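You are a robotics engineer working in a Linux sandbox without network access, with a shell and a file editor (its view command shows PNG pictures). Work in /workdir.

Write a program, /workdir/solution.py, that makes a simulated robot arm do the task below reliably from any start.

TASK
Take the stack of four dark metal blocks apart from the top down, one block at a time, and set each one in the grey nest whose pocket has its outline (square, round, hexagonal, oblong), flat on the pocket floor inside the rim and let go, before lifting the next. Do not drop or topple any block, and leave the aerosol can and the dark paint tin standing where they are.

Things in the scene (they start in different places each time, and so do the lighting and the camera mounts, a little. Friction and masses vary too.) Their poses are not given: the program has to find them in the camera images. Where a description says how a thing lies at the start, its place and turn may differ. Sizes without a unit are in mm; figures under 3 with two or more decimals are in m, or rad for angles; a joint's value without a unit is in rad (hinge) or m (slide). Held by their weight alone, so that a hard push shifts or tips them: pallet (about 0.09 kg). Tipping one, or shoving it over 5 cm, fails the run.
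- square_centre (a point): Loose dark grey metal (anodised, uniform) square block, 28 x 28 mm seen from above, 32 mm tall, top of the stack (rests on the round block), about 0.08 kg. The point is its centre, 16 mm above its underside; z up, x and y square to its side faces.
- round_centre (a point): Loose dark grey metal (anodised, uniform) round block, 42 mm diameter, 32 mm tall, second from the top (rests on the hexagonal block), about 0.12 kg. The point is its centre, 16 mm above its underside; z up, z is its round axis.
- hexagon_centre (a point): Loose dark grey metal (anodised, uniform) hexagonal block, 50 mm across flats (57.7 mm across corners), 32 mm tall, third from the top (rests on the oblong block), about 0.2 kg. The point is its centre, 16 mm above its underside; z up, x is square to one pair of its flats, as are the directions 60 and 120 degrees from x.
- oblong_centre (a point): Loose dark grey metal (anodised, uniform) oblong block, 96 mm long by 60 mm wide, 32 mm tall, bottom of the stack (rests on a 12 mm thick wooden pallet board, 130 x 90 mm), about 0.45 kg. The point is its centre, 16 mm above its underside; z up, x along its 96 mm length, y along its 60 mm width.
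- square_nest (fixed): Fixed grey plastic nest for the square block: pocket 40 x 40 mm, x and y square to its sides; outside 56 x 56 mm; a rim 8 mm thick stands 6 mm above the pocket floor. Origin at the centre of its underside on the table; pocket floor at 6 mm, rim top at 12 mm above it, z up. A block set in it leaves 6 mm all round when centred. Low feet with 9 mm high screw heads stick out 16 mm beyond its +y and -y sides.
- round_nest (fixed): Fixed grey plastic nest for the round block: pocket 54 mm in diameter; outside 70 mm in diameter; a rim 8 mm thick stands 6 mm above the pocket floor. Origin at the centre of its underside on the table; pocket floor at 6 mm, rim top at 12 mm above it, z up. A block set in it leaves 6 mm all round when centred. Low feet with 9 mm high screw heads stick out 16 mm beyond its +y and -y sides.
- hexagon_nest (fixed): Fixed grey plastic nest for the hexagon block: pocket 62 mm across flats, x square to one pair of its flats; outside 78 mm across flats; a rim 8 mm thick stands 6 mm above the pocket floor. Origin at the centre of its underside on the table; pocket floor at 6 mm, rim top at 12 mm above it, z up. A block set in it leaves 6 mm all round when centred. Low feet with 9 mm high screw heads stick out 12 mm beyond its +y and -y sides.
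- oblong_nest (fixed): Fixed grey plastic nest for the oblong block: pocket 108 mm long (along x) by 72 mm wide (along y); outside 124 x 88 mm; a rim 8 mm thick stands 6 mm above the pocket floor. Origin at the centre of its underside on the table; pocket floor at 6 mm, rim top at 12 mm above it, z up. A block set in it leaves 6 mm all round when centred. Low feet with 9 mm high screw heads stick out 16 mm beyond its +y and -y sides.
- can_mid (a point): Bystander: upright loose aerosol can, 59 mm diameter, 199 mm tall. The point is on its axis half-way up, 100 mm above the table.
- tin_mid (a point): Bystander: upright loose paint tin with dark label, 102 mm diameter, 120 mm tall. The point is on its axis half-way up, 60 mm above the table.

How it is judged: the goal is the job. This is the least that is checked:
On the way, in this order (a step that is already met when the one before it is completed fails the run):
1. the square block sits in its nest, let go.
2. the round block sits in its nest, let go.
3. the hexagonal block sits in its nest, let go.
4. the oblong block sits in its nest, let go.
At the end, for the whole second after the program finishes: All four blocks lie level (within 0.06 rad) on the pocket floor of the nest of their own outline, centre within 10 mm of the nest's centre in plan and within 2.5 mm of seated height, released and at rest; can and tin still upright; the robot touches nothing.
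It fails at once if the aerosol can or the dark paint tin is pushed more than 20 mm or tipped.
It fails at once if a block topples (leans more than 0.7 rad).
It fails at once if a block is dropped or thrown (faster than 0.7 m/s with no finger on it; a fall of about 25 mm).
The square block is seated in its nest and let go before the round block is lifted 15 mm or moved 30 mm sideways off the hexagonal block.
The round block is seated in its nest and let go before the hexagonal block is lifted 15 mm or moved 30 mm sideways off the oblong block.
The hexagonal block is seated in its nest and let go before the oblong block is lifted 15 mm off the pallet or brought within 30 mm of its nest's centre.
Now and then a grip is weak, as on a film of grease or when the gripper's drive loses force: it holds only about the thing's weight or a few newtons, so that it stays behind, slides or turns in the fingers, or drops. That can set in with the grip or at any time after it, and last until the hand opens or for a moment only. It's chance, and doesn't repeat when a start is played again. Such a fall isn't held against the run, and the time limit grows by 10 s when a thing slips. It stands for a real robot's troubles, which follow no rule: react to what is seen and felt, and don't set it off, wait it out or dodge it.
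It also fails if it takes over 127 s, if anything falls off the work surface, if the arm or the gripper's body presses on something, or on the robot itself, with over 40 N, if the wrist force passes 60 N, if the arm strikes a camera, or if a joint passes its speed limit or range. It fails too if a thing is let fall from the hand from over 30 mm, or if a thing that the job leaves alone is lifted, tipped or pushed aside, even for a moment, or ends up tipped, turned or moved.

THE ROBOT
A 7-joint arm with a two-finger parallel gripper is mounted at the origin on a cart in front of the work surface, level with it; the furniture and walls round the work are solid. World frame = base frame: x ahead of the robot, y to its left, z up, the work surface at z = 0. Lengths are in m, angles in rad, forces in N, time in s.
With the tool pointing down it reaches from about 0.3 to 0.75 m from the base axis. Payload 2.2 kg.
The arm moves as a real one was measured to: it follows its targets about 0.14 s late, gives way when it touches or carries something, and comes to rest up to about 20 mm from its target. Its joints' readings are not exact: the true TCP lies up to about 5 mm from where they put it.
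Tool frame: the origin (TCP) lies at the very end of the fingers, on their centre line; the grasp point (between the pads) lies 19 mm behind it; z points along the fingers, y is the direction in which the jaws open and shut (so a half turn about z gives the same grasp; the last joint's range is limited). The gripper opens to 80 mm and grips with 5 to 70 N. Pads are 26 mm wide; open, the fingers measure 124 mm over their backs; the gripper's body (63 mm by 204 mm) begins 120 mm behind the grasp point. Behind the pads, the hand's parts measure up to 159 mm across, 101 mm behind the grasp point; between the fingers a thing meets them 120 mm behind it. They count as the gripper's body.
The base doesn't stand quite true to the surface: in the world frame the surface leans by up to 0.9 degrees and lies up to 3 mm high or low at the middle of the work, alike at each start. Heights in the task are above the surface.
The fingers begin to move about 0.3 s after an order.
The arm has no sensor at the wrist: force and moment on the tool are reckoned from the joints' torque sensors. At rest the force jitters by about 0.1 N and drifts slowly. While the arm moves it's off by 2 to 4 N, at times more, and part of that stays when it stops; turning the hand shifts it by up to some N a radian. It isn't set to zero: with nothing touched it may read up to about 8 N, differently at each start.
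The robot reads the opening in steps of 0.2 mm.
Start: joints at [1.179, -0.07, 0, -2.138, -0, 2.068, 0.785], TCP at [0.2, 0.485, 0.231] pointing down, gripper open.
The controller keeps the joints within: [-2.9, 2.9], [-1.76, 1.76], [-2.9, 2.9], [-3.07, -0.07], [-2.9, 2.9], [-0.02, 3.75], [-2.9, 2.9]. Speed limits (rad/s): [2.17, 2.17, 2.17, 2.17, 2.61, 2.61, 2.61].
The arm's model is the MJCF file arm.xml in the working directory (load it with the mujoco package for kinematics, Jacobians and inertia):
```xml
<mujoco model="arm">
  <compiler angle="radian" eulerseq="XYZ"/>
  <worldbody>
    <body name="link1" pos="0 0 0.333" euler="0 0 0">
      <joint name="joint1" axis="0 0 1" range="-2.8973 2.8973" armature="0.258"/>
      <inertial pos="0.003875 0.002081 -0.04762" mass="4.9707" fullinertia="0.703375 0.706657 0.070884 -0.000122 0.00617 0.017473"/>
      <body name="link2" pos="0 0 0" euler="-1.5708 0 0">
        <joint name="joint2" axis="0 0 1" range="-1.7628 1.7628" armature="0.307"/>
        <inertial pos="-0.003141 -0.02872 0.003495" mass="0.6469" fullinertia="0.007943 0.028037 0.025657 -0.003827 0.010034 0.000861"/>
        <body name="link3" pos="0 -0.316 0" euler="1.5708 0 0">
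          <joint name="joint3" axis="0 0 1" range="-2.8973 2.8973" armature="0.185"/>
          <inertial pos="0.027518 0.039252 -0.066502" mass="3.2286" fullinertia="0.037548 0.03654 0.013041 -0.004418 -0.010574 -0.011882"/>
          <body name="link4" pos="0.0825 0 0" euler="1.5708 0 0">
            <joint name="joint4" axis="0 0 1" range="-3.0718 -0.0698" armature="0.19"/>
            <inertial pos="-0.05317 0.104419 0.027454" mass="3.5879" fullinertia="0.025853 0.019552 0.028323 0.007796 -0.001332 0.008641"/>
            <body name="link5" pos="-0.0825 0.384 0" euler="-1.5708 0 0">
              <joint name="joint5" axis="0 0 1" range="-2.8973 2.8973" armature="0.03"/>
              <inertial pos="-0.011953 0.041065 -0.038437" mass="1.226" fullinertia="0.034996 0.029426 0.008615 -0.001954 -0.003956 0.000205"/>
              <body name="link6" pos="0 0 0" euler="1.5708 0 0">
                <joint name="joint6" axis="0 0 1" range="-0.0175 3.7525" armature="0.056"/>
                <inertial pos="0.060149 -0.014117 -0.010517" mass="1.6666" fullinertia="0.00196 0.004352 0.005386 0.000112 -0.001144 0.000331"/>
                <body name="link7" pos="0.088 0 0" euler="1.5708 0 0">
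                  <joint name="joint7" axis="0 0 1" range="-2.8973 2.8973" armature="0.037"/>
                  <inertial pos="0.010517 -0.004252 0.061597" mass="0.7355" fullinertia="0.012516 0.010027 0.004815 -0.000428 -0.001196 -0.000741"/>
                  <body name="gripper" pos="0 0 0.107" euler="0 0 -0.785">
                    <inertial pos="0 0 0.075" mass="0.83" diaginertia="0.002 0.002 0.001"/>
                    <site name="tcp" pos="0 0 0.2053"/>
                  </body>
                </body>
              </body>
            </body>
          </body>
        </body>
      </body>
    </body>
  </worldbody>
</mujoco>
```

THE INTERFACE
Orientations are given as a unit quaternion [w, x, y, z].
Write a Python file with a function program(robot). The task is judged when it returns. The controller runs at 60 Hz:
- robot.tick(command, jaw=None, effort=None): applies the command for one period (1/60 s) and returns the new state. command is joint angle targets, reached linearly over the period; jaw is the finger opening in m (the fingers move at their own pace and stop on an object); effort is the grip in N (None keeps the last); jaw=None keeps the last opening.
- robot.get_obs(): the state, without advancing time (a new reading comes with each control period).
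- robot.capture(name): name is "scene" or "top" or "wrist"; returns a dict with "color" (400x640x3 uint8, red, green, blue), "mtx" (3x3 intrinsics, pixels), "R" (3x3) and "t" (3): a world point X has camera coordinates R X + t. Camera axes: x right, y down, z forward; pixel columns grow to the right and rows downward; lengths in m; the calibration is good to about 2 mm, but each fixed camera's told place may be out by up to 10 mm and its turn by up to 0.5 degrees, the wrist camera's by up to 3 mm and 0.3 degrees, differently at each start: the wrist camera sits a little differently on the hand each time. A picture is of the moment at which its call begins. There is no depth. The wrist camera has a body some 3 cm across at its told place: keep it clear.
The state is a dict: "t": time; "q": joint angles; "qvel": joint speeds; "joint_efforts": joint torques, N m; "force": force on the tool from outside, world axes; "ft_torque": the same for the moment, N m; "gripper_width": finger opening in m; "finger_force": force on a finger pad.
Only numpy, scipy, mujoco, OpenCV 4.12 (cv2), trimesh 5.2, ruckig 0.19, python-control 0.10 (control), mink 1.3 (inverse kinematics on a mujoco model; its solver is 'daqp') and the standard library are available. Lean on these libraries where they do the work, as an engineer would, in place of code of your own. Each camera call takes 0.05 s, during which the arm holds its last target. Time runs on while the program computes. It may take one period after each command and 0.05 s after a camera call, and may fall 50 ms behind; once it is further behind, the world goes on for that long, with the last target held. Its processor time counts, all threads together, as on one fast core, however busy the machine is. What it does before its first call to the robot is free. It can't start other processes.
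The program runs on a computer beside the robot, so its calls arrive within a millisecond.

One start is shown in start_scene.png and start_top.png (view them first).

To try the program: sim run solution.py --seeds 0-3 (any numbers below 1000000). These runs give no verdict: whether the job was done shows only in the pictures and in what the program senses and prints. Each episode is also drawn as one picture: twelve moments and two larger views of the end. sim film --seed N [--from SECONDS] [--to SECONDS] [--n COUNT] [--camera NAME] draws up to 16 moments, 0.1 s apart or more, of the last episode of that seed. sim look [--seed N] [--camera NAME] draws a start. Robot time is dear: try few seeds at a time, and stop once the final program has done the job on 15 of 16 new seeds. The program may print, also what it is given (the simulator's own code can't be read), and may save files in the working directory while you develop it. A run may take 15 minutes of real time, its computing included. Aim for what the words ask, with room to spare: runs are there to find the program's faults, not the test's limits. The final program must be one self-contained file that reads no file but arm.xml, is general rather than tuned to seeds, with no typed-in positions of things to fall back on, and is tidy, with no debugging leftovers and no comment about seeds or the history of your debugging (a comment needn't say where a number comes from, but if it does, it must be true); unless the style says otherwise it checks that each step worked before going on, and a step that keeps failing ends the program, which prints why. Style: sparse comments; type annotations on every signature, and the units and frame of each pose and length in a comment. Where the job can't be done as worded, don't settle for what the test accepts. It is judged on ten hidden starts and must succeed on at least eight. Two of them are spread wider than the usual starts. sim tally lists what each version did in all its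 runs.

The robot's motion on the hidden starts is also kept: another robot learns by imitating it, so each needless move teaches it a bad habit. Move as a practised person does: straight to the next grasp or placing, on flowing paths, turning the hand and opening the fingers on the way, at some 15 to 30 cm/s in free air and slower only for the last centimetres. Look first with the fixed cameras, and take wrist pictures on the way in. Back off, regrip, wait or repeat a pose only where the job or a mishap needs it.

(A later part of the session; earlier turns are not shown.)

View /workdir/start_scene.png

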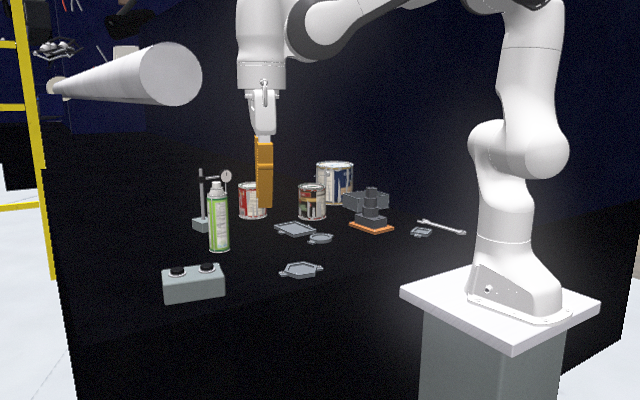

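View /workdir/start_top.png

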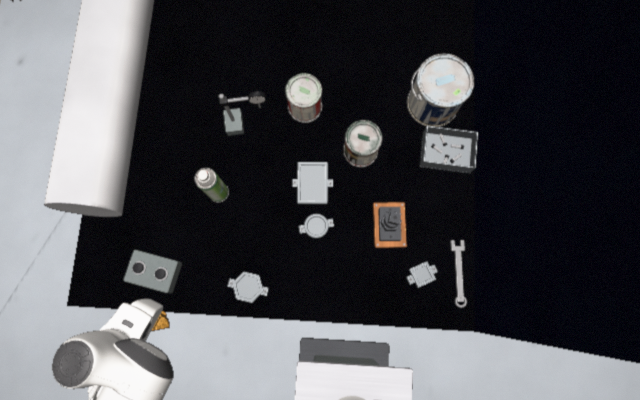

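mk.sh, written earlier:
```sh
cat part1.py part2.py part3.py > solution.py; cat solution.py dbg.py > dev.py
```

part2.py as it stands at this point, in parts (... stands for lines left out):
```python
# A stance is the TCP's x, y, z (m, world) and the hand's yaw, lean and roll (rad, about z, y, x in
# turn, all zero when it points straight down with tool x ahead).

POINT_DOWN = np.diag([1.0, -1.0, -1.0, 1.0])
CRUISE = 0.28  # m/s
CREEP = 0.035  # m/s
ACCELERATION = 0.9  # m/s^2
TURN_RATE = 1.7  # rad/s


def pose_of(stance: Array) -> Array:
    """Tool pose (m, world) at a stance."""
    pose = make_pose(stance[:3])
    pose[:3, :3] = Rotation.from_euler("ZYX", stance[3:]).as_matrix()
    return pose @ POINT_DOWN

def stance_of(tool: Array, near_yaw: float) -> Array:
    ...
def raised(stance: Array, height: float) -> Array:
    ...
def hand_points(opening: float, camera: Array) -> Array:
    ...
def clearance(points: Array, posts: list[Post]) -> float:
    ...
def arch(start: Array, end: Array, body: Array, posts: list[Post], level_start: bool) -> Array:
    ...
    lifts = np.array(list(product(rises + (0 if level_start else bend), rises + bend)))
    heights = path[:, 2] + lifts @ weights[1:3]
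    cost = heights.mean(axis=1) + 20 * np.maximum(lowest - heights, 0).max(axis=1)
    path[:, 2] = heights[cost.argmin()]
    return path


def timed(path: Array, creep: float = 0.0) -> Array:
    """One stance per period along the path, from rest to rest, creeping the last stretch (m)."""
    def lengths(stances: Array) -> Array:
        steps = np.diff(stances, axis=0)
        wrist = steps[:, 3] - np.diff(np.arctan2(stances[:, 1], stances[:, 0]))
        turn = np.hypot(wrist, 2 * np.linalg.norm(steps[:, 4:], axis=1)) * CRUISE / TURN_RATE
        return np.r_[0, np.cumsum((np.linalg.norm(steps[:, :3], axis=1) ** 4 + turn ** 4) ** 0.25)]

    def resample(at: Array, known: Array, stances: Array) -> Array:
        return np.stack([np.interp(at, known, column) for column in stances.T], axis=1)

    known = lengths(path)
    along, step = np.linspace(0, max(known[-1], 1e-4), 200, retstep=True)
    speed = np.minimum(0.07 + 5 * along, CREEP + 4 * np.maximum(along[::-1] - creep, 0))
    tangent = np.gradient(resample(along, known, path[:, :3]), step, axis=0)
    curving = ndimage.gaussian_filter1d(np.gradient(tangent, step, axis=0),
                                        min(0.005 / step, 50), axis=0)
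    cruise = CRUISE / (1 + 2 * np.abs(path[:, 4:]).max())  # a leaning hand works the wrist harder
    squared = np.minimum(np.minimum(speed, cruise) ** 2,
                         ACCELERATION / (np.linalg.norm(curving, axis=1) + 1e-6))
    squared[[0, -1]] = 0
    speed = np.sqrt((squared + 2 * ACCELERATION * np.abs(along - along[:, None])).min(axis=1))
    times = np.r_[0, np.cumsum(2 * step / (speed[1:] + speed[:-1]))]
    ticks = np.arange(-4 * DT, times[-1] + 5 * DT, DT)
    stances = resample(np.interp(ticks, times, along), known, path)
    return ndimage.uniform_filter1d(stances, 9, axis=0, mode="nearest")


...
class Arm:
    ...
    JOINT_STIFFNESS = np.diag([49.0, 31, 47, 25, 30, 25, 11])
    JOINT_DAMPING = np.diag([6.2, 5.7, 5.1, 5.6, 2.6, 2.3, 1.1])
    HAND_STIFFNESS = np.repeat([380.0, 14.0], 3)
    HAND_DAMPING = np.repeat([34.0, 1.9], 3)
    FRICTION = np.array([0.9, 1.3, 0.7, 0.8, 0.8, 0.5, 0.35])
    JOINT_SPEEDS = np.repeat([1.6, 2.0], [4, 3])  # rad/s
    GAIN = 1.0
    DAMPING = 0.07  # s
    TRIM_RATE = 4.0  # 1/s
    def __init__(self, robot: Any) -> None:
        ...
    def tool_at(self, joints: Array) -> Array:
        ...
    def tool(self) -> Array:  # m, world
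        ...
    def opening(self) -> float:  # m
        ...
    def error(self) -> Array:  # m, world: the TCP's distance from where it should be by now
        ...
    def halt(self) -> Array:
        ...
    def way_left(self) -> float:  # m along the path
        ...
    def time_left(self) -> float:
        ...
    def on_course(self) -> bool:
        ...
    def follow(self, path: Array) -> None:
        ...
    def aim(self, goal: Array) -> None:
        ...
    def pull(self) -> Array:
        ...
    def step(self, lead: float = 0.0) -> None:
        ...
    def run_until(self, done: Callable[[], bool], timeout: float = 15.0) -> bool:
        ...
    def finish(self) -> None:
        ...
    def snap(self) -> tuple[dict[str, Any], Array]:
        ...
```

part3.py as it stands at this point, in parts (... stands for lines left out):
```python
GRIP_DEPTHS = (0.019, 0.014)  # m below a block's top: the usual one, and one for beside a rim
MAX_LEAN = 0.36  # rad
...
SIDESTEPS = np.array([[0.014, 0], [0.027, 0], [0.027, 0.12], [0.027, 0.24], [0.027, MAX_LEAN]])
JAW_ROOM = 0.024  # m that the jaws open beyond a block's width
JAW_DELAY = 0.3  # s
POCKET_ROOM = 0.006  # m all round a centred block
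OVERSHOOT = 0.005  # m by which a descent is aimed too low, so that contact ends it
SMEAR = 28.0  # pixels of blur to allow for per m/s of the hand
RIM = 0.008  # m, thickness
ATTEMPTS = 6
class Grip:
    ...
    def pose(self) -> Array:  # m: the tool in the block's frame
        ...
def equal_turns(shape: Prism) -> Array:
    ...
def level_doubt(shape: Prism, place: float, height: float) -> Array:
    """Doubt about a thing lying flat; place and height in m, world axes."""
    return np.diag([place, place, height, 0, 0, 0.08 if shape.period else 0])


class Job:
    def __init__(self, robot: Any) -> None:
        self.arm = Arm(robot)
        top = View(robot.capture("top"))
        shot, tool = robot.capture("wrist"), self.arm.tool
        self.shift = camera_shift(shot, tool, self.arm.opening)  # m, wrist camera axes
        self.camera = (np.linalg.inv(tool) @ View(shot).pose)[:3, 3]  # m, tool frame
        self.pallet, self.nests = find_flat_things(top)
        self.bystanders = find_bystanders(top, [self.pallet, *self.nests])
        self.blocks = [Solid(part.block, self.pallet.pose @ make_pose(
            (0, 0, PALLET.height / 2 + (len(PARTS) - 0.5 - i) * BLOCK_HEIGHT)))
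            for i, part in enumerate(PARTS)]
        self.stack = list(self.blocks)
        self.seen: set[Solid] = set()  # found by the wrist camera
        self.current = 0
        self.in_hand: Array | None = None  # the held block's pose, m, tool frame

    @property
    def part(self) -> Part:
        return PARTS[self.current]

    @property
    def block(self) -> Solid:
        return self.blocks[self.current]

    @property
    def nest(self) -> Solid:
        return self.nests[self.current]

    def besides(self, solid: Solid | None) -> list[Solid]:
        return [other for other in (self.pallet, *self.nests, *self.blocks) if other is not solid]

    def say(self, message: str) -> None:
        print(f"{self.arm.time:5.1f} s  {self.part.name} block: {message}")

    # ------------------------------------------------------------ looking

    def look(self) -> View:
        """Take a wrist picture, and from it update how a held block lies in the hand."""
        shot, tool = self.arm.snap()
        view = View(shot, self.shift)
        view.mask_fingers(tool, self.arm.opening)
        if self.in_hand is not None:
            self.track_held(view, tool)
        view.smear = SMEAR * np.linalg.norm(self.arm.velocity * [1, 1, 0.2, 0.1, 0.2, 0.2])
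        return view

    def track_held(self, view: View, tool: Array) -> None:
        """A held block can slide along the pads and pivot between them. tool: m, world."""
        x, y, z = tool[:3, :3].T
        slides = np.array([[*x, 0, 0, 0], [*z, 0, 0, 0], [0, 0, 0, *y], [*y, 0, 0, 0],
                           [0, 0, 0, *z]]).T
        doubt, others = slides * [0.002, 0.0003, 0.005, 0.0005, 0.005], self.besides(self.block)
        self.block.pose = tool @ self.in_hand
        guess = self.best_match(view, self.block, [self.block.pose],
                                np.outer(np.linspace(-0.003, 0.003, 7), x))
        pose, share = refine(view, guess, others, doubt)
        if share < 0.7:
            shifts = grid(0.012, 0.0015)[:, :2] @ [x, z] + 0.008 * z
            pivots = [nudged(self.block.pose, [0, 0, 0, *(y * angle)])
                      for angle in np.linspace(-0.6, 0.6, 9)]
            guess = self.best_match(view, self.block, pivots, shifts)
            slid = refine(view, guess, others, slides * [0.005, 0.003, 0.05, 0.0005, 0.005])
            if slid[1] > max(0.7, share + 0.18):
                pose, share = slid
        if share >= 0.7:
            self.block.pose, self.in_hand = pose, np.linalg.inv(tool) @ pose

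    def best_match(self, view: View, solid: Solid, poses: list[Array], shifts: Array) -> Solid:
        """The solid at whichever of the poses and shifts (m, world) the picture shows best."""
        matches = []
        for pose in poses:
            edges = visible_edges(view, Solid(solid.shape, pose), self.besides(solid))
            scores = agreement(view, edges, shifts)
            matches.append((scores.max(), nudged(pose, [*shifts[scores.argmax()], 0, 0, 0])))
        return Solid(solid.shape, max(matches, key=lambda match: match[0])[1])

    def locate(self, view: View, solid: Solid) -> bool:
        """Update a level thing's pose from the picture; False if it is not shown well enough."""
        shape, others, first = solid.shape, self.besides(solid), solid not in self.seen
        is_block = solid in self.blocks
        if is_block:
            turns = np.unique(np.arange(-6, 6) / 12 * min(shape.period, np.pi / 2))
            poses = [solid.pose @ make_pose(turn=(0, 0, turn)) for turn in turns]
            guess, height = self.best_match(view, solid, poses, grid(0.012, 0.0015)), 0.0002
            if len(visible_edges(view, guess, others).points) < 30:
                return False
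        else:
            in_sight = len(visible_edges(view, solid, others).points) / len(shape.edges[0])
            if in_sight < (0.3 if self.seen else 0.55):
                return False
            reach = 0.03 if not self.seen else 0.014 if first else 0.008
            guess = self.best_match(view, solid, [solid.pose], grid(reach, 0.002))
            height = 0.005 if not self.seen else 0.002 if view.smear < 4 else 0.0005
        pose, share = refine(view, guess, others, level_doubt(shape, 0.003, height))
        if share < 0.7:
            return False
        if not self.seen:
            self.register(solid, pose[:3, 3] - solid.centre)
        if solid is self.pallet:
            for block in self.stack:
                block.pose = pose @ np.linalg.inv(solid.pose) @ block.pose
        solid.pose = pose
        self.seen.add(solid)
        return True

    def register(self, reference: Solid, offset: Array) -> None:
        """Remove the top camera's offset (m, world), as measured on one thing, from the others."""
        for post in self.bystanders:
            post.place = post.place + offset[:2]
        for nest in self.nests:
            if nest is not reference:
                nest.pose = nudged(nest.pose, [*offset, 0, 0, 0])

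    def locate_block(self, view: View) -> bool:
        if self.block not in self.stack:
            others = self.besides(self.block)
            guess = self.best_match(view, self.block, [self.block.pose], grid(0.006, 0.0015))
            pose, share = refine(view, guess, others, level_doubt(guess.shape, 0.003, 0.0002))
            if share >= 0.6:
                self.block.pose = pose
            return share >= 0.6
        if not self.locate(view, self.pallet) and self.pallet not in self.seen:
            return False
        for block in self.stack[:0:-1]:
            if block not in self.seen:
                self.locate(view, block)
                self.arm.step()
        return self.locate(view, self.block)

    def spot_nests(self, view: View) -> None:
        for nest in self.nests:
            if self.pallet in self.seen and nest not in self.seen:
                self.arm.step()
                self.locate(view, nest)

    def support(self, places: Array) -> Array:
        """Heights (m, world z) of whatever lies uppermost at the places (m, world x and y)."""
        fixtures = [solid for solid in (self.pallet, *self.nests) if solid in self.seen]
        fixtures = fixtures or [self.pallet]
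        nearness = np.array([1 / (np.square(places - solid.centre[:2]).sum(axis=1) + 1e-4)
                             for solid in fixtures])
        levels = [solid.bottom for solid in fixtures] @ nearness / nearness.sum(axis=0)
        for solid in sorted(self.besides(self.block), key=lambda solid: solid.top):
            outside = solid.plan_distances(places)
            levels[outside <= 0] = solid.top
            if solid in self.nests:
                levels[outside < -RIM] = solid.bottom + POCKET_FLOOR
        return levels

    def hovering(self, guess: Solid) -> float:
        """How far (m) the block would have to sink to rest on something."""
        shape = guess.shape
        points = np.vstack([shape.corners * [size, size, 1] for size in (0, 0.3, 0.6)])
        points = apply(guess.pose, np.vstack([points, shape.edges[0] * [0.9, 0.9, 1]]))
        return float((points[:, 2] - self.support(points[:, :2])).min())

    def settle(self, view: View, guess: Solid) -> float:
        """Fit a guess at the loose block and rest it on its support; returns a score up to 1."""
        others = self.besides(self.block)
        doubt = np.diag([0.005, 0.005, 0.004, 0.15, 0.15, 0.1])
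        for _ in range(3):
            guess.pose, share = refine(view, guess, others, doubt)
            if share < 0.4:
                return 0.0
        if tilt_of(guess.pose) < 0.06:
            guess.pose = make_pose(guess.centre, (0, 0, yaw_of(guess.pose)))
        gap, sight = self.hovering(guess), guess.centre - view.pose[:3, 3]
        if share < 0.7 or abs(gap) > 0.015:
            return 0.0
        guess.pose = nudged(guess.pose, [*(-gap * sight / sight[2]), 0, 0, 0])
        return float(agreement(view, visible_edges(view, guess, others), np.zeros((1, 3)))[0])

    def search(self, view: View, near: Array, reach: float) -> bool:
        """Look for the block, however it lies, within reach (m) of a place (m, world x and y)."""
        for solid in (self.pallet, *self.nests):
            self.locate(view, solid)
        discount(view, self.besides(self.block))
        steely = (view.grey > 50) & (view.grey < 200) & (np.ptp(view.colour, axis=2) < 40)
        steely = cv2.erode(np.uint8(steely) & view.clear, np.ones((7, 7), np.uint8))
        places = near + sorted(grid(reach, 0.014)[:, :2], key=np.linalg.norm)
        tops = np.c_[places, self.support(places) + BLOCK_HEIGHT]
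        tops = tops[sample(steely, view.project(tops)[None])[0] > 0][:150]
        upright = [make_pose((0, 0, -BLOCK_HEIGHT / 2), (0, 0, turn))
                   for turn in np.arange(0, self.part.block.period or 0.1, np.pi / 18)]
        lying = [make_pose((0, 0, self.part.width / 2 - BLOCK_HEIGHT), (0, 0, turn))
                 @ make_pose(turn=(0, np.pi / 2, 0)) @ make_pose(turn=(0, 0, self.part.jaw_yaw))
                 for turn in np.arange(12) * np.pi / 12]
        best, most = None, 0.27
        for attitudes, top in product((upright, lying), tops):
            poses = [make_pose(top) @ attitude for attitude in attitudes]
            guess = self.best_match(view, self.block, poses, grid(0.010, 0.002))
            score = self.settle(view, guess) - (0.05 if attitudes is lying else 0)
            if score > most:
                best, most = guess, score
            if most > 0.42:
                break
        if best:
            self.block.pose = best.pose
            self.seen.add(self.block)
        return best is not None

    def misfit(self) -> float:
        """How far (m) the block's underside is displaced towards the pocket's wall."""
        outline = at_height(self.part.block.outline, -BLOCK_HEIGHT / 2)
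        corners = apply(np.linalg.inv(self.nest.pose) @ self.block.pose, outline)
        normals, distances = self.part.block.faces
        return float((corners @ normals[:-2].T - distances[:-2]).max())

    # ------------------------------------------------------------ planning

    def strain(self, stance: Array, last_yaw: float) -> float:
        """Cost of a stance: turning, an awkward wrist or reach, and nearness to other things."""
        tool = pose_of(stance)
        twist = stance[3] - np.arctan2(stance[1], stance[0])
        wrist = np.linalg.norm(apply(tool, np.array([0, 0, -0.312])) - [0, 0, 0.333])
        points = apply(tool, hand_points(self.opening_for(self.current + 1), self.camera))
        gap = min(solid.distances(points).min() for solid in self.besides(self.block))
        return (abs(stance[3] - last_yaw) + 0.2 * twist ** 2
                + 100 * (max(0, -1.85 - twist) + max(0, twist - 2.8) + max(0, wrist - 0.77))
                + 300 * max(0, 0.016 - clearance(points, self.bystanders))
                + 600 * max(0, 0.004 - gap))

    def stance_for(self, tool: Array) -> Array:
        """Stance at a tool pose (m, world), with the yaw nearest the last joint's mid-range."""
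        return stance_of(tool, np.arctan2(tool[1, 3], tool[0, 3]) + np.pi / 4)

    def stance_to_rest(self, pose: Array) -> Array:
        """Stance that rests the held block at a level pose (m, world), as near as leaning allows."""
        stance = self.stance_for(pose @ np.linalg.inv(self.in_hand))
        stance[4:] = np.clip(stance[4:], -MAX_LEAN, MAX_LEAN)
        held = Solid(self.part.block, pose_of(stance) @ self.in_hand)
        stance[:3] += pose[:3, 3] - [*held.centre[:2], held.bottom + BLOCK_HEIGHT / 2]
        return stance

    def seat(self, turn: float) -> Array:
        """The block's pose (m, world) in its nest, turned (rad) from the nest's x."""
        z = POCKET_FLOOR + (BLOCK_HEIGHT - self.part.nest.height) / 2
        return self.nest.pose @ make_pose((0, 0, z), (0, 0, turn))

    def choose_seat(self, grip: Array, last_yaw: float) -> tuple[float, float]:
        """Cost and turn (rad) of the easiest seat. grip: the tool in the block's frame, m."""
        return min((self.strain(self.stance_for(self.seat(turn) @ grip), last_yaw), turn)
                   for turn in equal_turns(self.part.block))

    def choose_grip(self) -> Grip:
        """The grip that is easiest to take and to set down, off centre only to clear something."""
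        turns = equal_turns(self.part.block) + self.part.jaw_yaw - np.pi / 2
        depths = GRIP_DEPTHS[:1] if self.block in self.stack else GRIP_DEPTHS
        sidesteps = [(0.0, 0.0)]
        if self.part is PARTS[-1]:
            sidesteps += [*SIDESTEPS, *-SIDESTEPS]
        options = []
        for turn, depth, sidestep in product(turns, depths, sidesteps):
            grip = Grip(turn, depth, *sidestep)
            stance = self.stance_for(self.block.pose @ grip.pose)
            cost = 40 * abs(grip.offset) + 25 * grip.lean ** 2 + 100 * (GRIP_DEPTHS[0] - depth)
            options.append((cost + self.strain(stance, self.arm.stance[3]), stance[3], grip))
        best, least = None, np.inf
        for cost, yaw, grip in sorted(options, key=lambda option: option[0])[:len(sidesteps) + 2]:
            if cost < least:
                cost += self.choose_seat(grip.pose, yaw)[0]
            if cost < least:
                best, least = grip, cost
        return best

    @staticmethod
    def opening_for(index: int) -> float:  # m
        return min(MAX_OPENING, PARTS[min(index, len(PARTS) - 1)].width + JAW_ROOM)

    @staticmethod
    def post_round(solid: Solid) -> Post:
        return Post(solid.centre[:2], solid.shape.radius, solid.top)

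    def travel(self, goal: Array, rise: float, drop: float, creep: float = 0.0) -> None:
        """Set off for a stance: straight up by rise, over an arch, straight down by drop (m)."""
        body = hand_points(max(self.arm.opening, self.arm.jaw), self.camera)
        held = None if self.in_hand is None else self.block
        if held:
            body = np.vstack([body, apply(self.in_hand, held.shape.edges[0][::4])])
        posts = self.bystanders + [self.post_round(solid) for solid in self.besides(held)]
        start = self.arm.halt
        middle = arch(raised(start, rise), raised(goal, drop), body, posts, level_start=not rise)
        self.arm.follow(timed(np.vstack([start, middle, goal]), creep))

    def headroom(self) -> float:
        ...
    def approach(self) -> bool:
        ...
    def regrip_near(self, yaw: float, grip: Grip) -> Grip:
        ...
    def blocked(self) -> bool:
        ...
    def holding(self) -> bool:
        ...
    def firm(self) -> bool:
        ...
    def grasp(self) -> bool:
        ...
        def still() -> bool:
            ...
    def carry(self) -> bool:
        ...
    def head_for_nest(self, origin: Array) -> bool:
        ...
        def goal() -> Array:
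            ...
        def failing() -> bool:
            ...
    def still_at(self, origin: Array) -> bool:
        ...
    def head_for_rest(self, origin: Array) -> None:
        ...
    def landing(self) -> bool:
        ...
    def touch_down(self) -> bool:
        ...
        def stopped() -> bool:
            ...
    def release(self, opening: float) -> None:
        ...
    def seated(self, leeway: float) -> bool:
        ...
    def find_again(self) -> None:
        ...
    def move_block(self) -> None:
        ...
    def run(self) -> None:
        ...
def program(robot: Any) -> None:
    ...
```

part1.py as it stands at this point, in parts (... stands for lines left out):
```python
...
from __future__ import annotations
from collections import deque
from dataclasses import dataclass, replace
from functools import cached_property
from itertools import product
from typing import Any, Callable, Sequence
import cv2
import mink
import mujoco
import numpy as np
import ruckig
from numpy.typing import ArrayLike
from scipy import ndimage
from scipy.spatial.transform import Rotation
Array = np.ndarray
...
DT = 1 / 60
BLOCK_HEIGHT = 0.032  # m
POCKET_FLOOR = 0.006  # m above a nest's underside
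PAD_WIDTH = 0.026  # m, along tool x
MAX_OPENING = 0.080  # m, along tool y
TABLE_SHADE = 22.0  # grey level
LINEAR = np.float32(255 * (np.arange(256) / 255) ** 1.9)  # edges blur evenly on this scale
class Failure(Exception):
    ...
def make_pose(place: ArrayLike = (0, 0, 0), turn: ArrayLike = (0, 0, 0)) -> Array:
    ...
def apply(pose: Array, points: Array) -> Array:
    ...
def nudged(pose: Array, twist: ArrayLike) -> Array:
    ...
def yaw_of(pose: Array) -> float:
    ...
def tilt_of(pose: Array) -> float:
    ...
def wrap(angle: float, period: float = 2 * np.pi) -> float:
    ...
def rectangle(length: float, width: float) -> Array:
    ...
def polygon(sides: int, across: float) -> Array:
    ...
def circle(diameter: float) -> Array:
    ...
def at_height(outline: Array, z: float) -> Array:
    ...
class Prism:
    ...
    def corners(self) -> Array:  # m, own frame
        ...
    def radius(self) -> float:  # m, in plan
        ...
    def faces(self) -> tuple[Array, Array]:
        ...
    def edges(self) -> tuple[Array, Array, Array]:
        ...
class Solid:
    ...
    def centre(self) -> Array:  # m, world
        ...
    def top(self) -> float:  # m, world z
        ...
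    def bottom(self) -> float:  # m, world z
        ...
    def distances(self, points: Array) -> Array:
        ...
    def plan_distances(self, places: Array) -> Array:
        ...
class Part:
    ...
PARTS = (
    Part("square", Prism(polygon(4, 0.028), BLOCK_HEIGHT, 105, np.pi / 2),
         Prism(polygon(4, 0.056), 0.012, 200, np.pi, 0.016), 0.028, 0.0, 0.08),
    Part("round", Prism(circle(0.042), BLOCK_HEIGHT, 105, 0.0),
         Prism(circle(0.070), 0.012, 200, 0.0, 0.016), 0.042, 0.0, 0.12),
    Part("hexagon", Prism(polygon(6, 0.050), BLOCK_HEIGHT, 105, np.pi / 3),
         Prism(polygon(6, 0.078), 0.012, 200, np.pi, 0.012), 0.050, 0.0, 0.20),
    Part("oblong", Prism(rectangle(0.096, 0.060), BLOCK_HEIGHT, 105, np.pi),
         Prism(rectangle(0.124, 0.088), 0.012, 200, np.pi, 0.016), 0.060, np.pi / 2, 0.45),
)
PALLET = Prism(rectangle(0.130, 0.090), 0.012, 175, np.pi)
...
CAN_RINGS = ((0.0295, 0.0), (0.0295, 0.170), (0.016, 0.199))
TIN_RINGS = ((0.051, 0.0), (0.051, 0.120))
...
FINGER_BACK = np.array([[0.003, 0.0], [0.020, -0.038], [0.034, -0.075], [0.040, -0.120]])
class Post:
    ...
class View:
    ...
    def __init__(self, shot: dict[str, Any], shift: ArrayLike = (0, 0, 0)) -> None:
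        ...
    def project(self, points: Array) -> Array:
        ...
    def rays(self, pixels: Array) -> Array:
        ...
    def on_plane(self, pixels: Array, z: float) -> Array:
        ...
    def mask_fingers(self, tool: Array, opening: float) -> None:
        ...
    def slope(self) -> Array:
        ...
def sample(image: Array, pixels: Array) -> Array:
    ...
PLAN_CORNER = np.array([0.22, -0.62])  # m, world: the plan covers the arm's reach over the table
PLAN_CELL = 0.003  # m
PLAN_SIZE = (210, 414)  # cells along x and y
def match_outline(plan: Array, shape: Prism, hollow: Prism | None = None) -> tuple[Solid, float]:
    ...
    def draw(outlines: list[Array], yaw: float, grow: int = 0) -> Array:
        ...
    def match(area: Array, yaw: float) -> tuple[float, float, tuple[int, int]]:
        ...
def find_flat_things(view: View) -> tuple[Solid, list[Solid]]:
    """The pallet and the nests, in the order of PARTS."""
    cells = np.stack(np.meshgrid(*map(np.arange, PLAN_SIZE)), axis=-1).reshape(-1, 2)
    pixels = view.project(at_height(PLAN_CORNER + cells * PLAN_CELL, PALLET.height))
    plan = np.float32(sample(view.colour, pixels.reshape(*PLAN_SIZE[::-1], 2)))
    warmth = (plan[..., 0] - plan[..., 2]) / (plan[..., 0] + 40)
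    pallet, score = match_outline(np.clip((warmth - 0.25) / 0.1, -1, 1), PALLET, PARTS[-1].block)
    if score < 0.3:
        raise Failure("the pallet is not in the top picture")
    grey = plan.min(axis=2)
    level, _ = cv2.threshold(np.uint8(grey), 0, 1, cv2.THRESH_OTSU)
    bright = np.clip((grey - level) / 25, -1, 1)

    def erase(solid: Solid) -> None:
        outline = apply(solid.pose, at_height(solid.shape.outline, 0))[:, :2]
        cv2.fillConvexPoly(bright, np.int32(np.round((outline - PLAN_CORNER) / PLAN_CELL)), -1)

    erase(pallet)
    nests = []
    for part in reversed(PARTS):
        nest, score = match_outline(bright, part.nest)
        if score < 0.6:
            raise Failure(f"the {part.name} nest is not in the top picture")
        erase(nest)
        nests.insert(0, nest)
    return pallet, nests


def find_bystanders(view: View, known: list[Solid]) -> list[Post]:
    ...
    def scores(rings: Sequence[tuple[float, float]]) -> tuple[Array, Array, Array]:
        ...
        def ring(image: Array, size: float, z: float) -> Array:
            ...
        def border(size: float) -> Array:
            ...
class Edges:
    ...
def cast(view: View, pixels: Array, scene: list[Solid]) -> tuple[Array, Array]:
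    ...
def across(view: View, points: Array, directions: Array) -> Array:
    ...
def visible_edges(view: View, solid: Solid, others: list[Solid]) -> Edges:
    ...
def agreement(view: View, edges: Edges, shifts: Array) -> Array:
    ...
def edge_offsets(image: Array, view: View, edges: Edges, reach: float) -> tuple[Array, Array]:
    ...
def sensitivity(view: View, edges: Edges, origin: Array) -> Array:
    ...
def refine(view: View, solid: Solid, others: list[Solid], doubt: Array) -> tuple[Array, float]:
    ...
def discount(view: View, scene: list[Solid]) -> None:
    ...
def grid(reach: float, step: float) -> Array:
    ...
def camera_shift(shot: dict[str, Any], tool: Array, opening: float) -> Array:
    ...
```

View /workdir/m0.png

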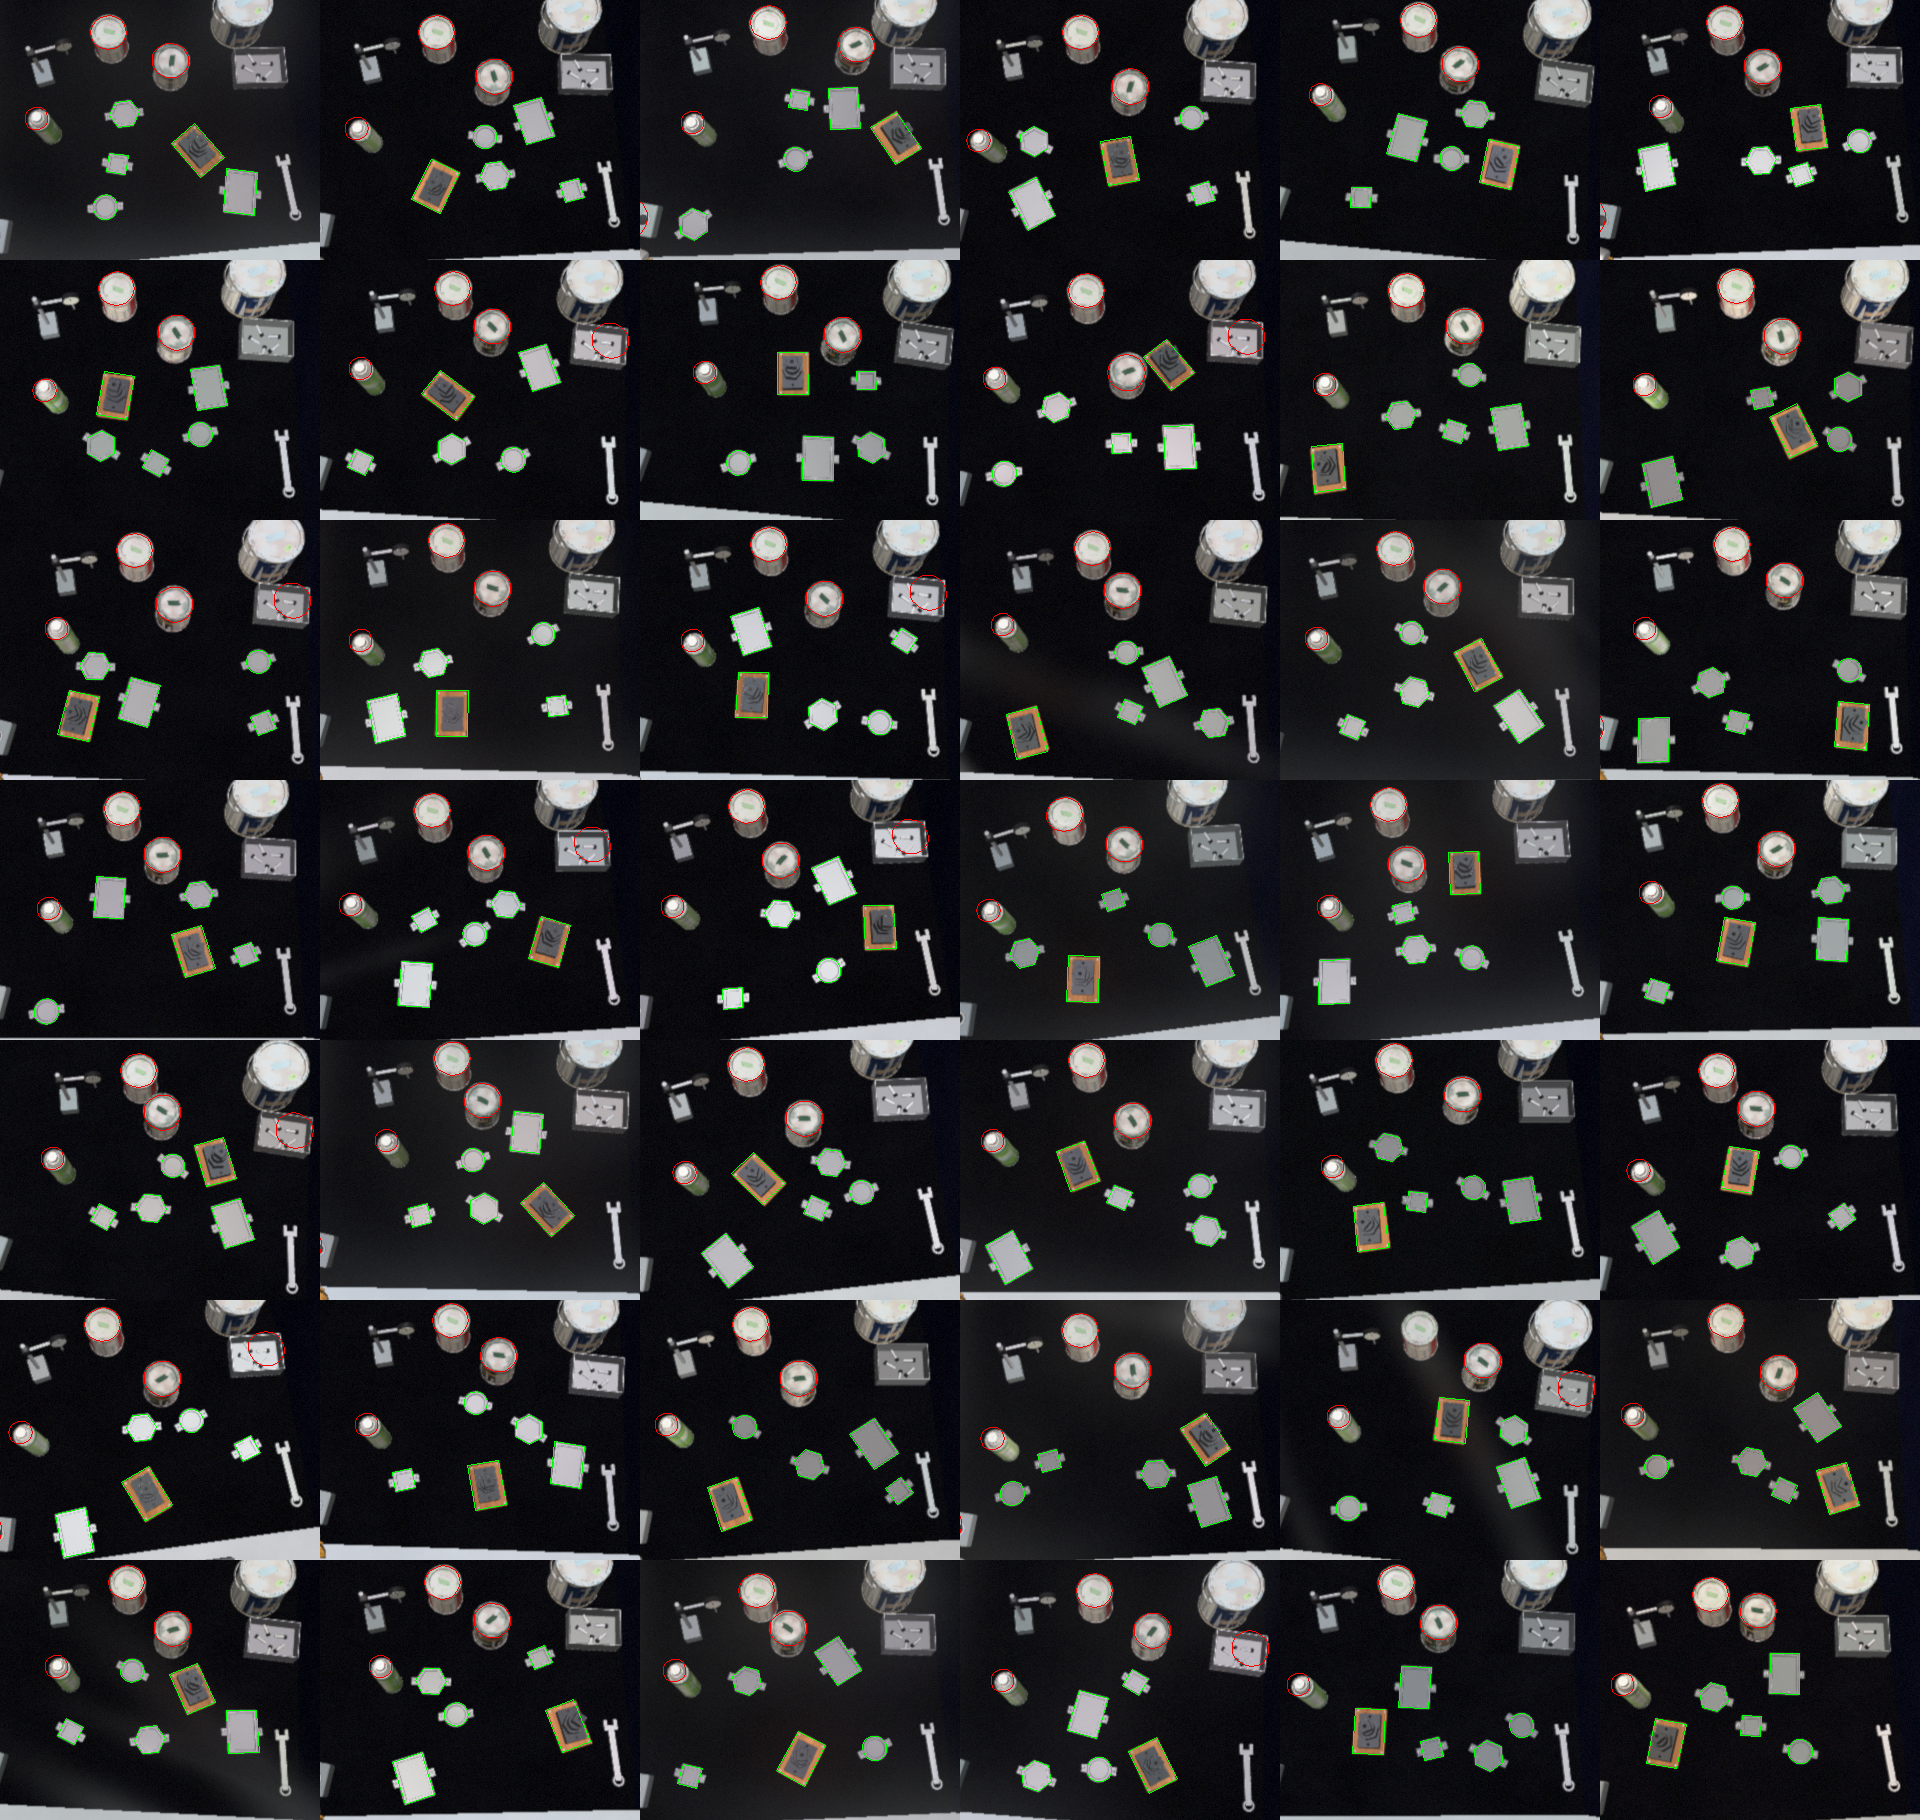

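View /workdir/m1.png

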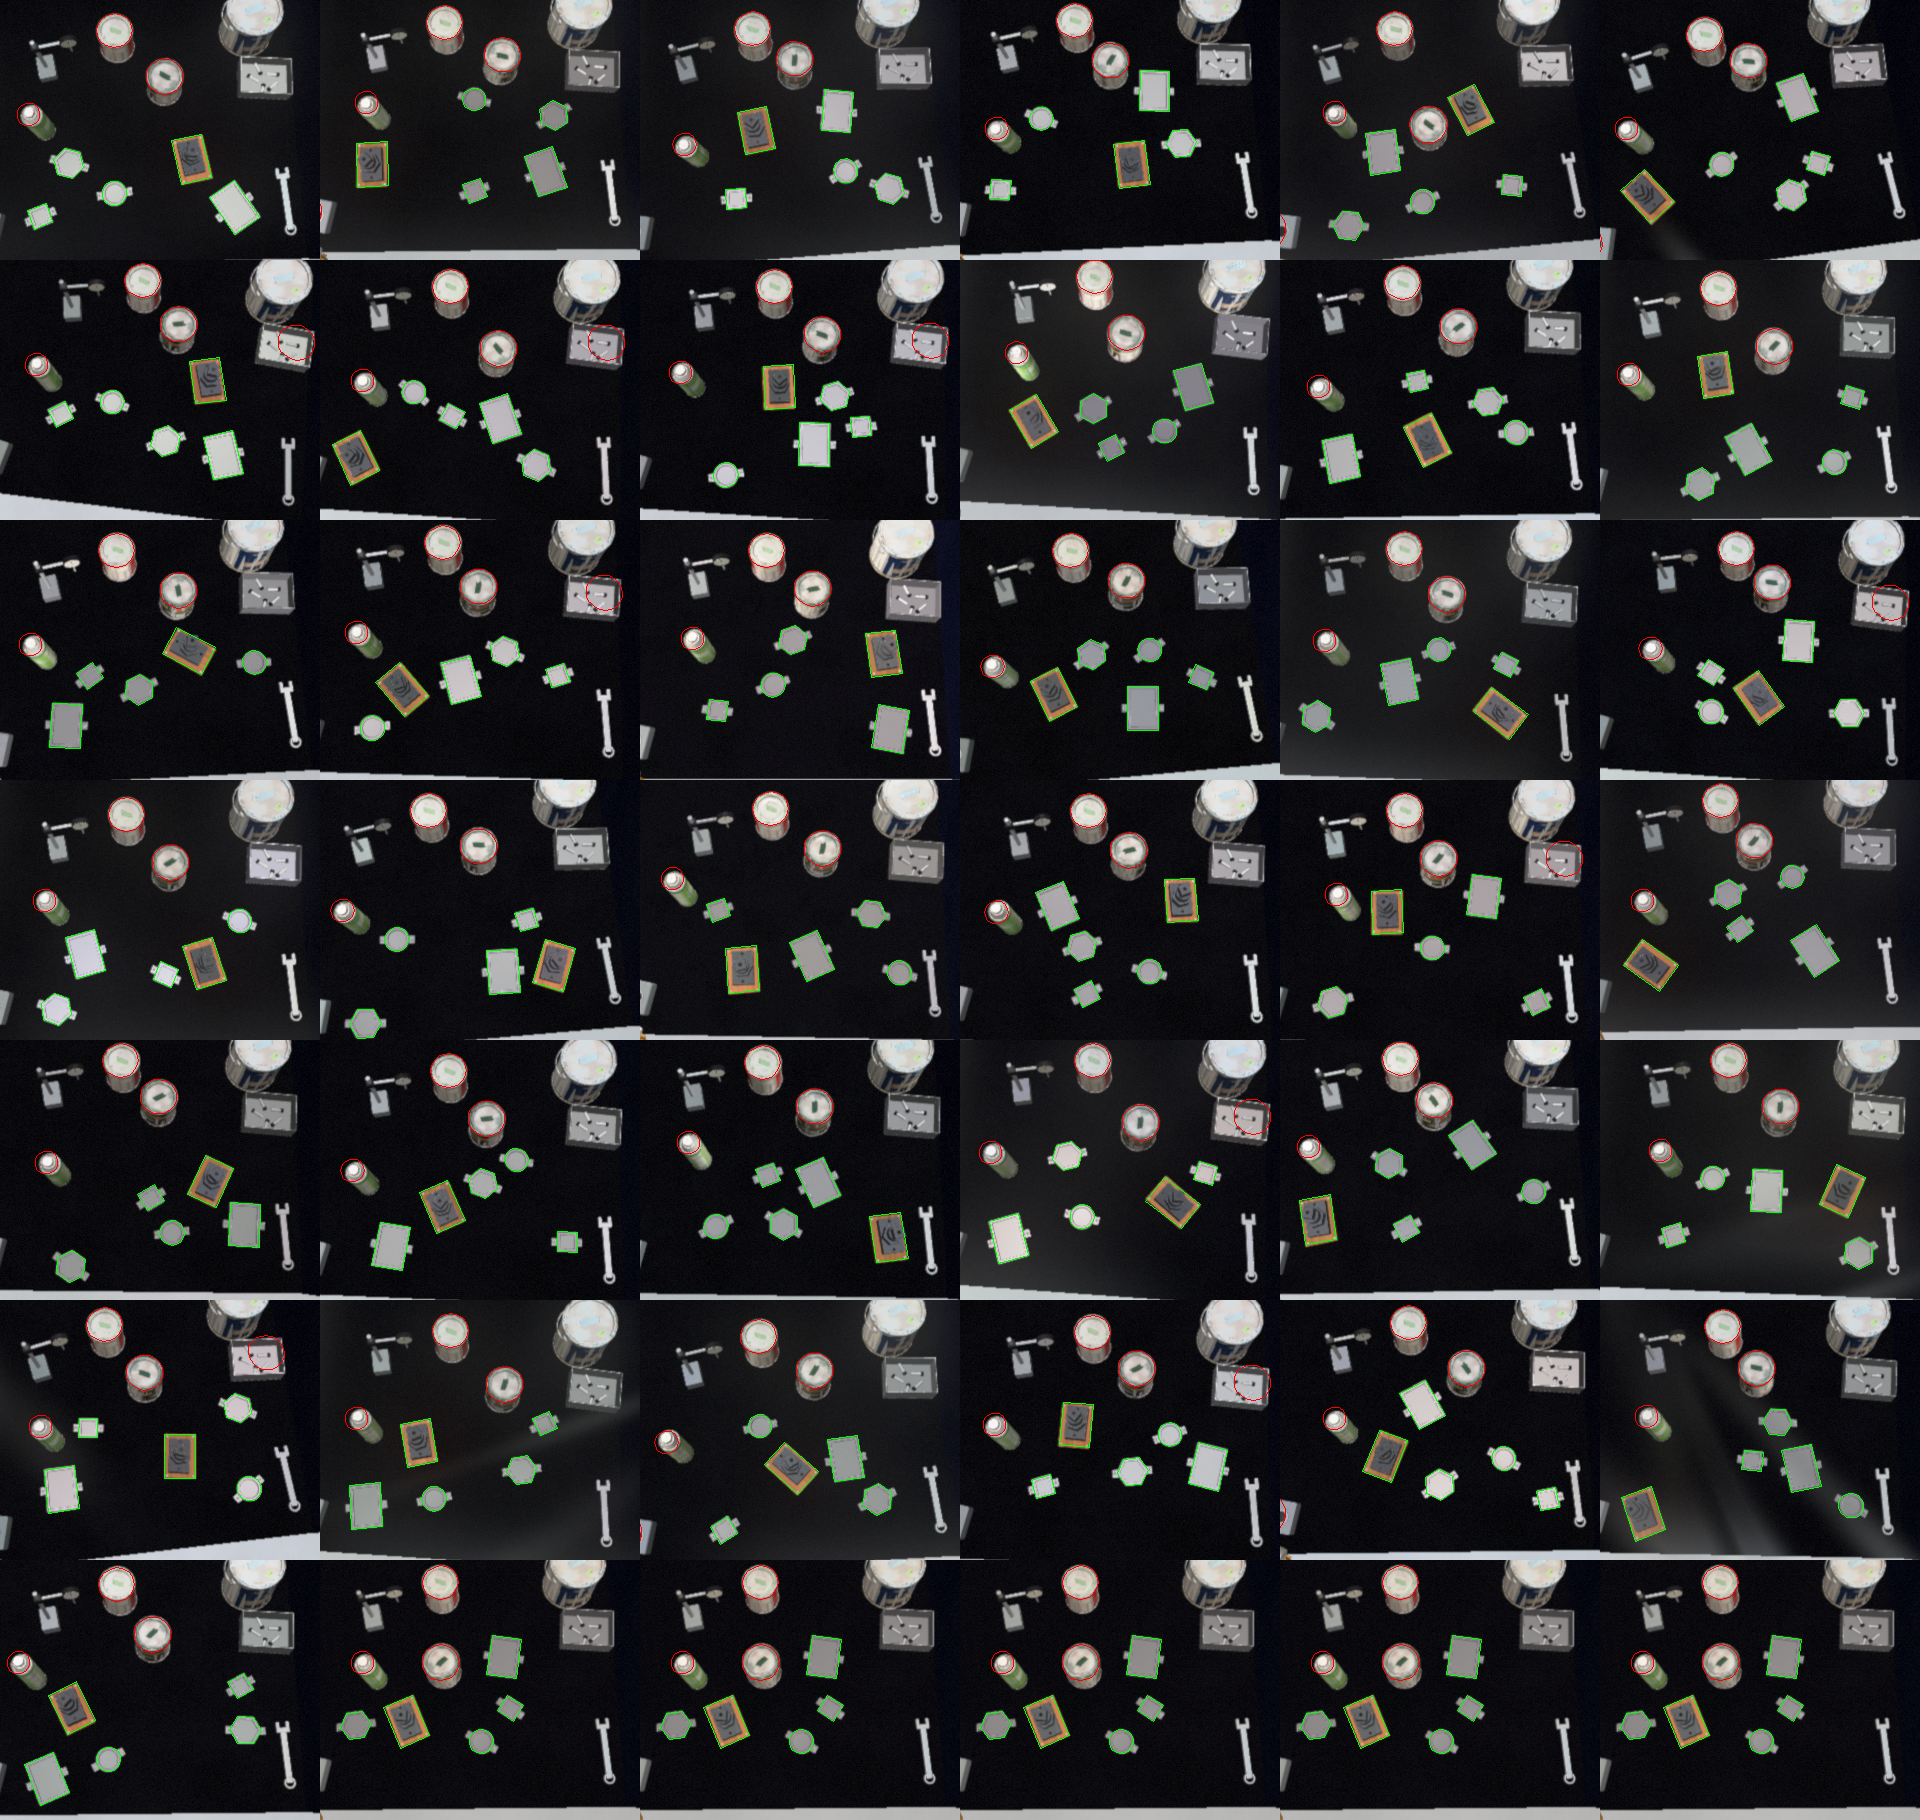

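```bash
cd /workdir; python - <<'E'
def rep(s,a,b):
    assert a in s,a
    return s.replace(a,b)
s=open('part2.py').read()
a=s.index("def arch(");b=s.index("def timed(")
s=s[:a]+'''def least_heights(path: Array, body: Array, posts: list[Post], margin: float) -> Array:
    """TCP heights (m, world z) that keep the body (m, tool frame) a margin (m) off the posts."""
    turns = Rotation.from_euler("ZYX", path[:, 3:]).as_matrix() @ POINT_DOWN[:3, :3]
    x, y, z = np.moveaxis(turns @ body.T, 1, 0)
    heights, span = np.zeros(len(path)), np.hypot(x, y).max()
    for post in posts:
        offset, radius = path[:, :2] - post.place, post.radius + margin
        if np.linalg.norm(offset, axis=1).min() < radius + span:
            over = (x + offset[:, :1]) ** 2 + (y + offset[:, 1:]) ** 2 < radius ** 2
            heights = np.maximum(heights, np.where(over, post.top + margin - z, 0).max(axis=1))
    return heights


def arch(start: Array, end: Array, body: Array, work: list[Post], bystanders: list[Post],
         level_start: bool) -> Array:
    """Stances along the easiest smooth arch that takes the body (m, tool frame) past the posts."""
    u = np.linspace(0, 1, 50)
    weights = np.array([(1 - u) ** 3, 3 * u * (1 - u) ** 2, 3 * u ** 2 * (1 - u), u ** 3])
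    share, move = weights[2] + weights[3], end - start
    sweep = np.linalg.norm(move[:2]) + 0.1 * np.linalg.norm(move[3:])
    sideways = np.array([-move[1], move[0]]) / max(np.linalg.norm(move[:2]), 0.1)
    bend, rises = min(0.045, 0.25 * sweep), np.arange(0, 0.26, 0.015)
    lifts = np.array(list(product(rises + (0 if level_start else bend), rises + bend)))
    heights = start[2] + share * move[2] + lifts @ weights[1:3]
    # The ends lie close over the work, so the margin to it is built up away from them.
    ramp = np.minimum(start[2] + 1.5 * sweep * share, end[2] + 1.5 * sweep * (1 - share))
    room = min(clearance(apply(pose_of(stance), body), bystanders) for stance in (start, end))
    options = []
    for bow, turning in product((0, -0.025, 0.025, -0.07, 0.07),
                                (share, share ** 2.5, 1 - (1 - share.clip(0, 1)) ** 2.5)):
        path = start + np.c_[np.outer(share, move[:3]), np.outer(turning, move[3:])]
        path[:, :2] += np.outer(4 * bow * share * (1 - share), sideways)
        over_work = np.minimum(least_heights(path, body, work, MARGIN), ramp)
        over_rest = least_heights(path, body, bystanders, min(MARGIN, room - 0.002))
        lack = np.maximum(np.maximum(over_work, over_rest) - heights, 0).max(axis=1)
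        cost = heights.mean(axis=1) + 20 * lack + 0.3 * abs(bow) + 0.004 * (turning is not share)
        path[:, 2] = heights[cost.argmin()]
        options.append((cost.min(), path))
        if len(options) == 1 and np.all(over_rest <= np.maximum(over_work, heights[0])):
            break
    return min(options, key=lambda option: option[0])[1]


'''+s[b:]
s=rep(s,"TURN_RATE = 1.7  # rad/s\n","TURN_RATE = 1.7  # rad/s\nMARGIN = 0.022  # m kept from things on the way\n")
open('part2.py','w').write(s)
s=open('part3.py').read()
s=rep(s,"posts = self.bystanders + [self.post_round(solid) for solid in self.besides(held)]","work = [Post(solid.centre[:2], solid.shape.radius, solid.top)\n                for solid in self.besides(held)]")
s=rep(s,"body, posts, level_start=not rise)","body, work, self.bystanders,\n                      level_start=not rise)")
s=rep(s,'''    @staticmethod
    def post_round(solid: Solid) -> Post:
        return Post(solid.centre[:2], solid.shape.radius, solid.top)

''','')
open('part3.py','w').write(s)
E
sed -i 's/score < 0.3:/score < 0.25:/' part1.py; sh mk.sh; OMP_NUM_THREADS=1 OPENBLAS_NUM_THREADS=1 python t6.py > o.txt; sort -n -k9 o.txt | head -12; sort -n -k13 o.txt | tail -3; grep FAIL o.txt
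```

```text
148 pal 0.59 nest 0.97 posts 6 clear -17 lim 0.37 haste 0.63 lean 0.00 turn 2.5 zmax 0.23/0.15 r 0.68 T 21.1
172 pal 0.71 nest 0.97 posts 5 clear 0 lim 0.47 haste 0.75 lean 0.00 turn 2.7 zmax 0.23/0.14 r 0.70 T 19.7
137 pal 0.47 nest 0.95 posts 4 clear 1 lim 0.44 haste 0.58 lean 0.00 turn 3.2 zmax 0.23/0.15 r 0.70 T 22.3
121 pal 0.81 nest 0.99 posts 3 clear 5 lim 0.44 haste 0.55 lean 0.00 turn 2.7 zmax 0.23/0.14 r 0.65 T 18.6
133 pal 0.59 nest 0.99 posts 4 clear 6 lim 0.36 haste 0.58 lean 0.00 turn 2.6 zmax 0.23/0.15 r 0.61 T 23.1
112 pal 0.59 nest 0.98 posts 5 clear 9 lim 0.34 haste 0.84 lean 0.00 turn 4.4 zmax 0.23/0.14 r 0.64 T 22.1
162 pal 0.74 nest 0.99 posts 4 clear 12 lim 0.42 haste 0.63 lean 0.00 turn 2.2 zmax 0.23/0.14 r 0.71 T 20.7
164 pal 0.61 nest 0.95 posts 5 clear 13 lim 0.21 haste 0.67 lean -0.24 turn 4.5 zmax 0.23/0.14 r 0.66 T 21.8
114 pal 0.68 nest 0.96 posts 5 clear 14 lim 0.33 haste 0.74 lean 0.00 turn 3.3 zmax 0.23/0.14 r 0.72 T 20.7
145 pal 0.76 nest 0.97 posts 4 clear 14 lim 0.63 haste 0.76 lean 0.00 turn 3.0 zmax 0.23/0.14 r 0.74 T 19.8
105 pal 0.56 nest 0.96 posts 4 clear 15 lim 0.56 haste 0.63 lean 0.00 turn 2.5 zmax 0.23/0.14 r 0.66 T 18.7
146 pal 0.68 nest 1.00 posts 4 clear 15 lim 0.45 haste 0.70 lean 0.00 turn 2.9 zmax 0.23/0.20 r 0.66 T 23.2
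175 pal 0.57 nest 0.95 posts 5 clear 33 lim 0.62 haste 0.81 lean 0.00 turn 3.0 zmax 0.23/0.14 r 0.67 T 19.8
122 pal 0.61 nest 0.95 posts 4 clear 28 lim 0.54 haste 0.82 lean 0.00 turn 2.5 zmax 0.23/0.15 r 0.72 T 20.9
112 pal 0.59 nest 0.98 posts 5 clear 9 lim 0.34 haste 0.84 lean 0.00 turn 4.4 zmax 0.23/0.14 r 0.64 T 22.1
```

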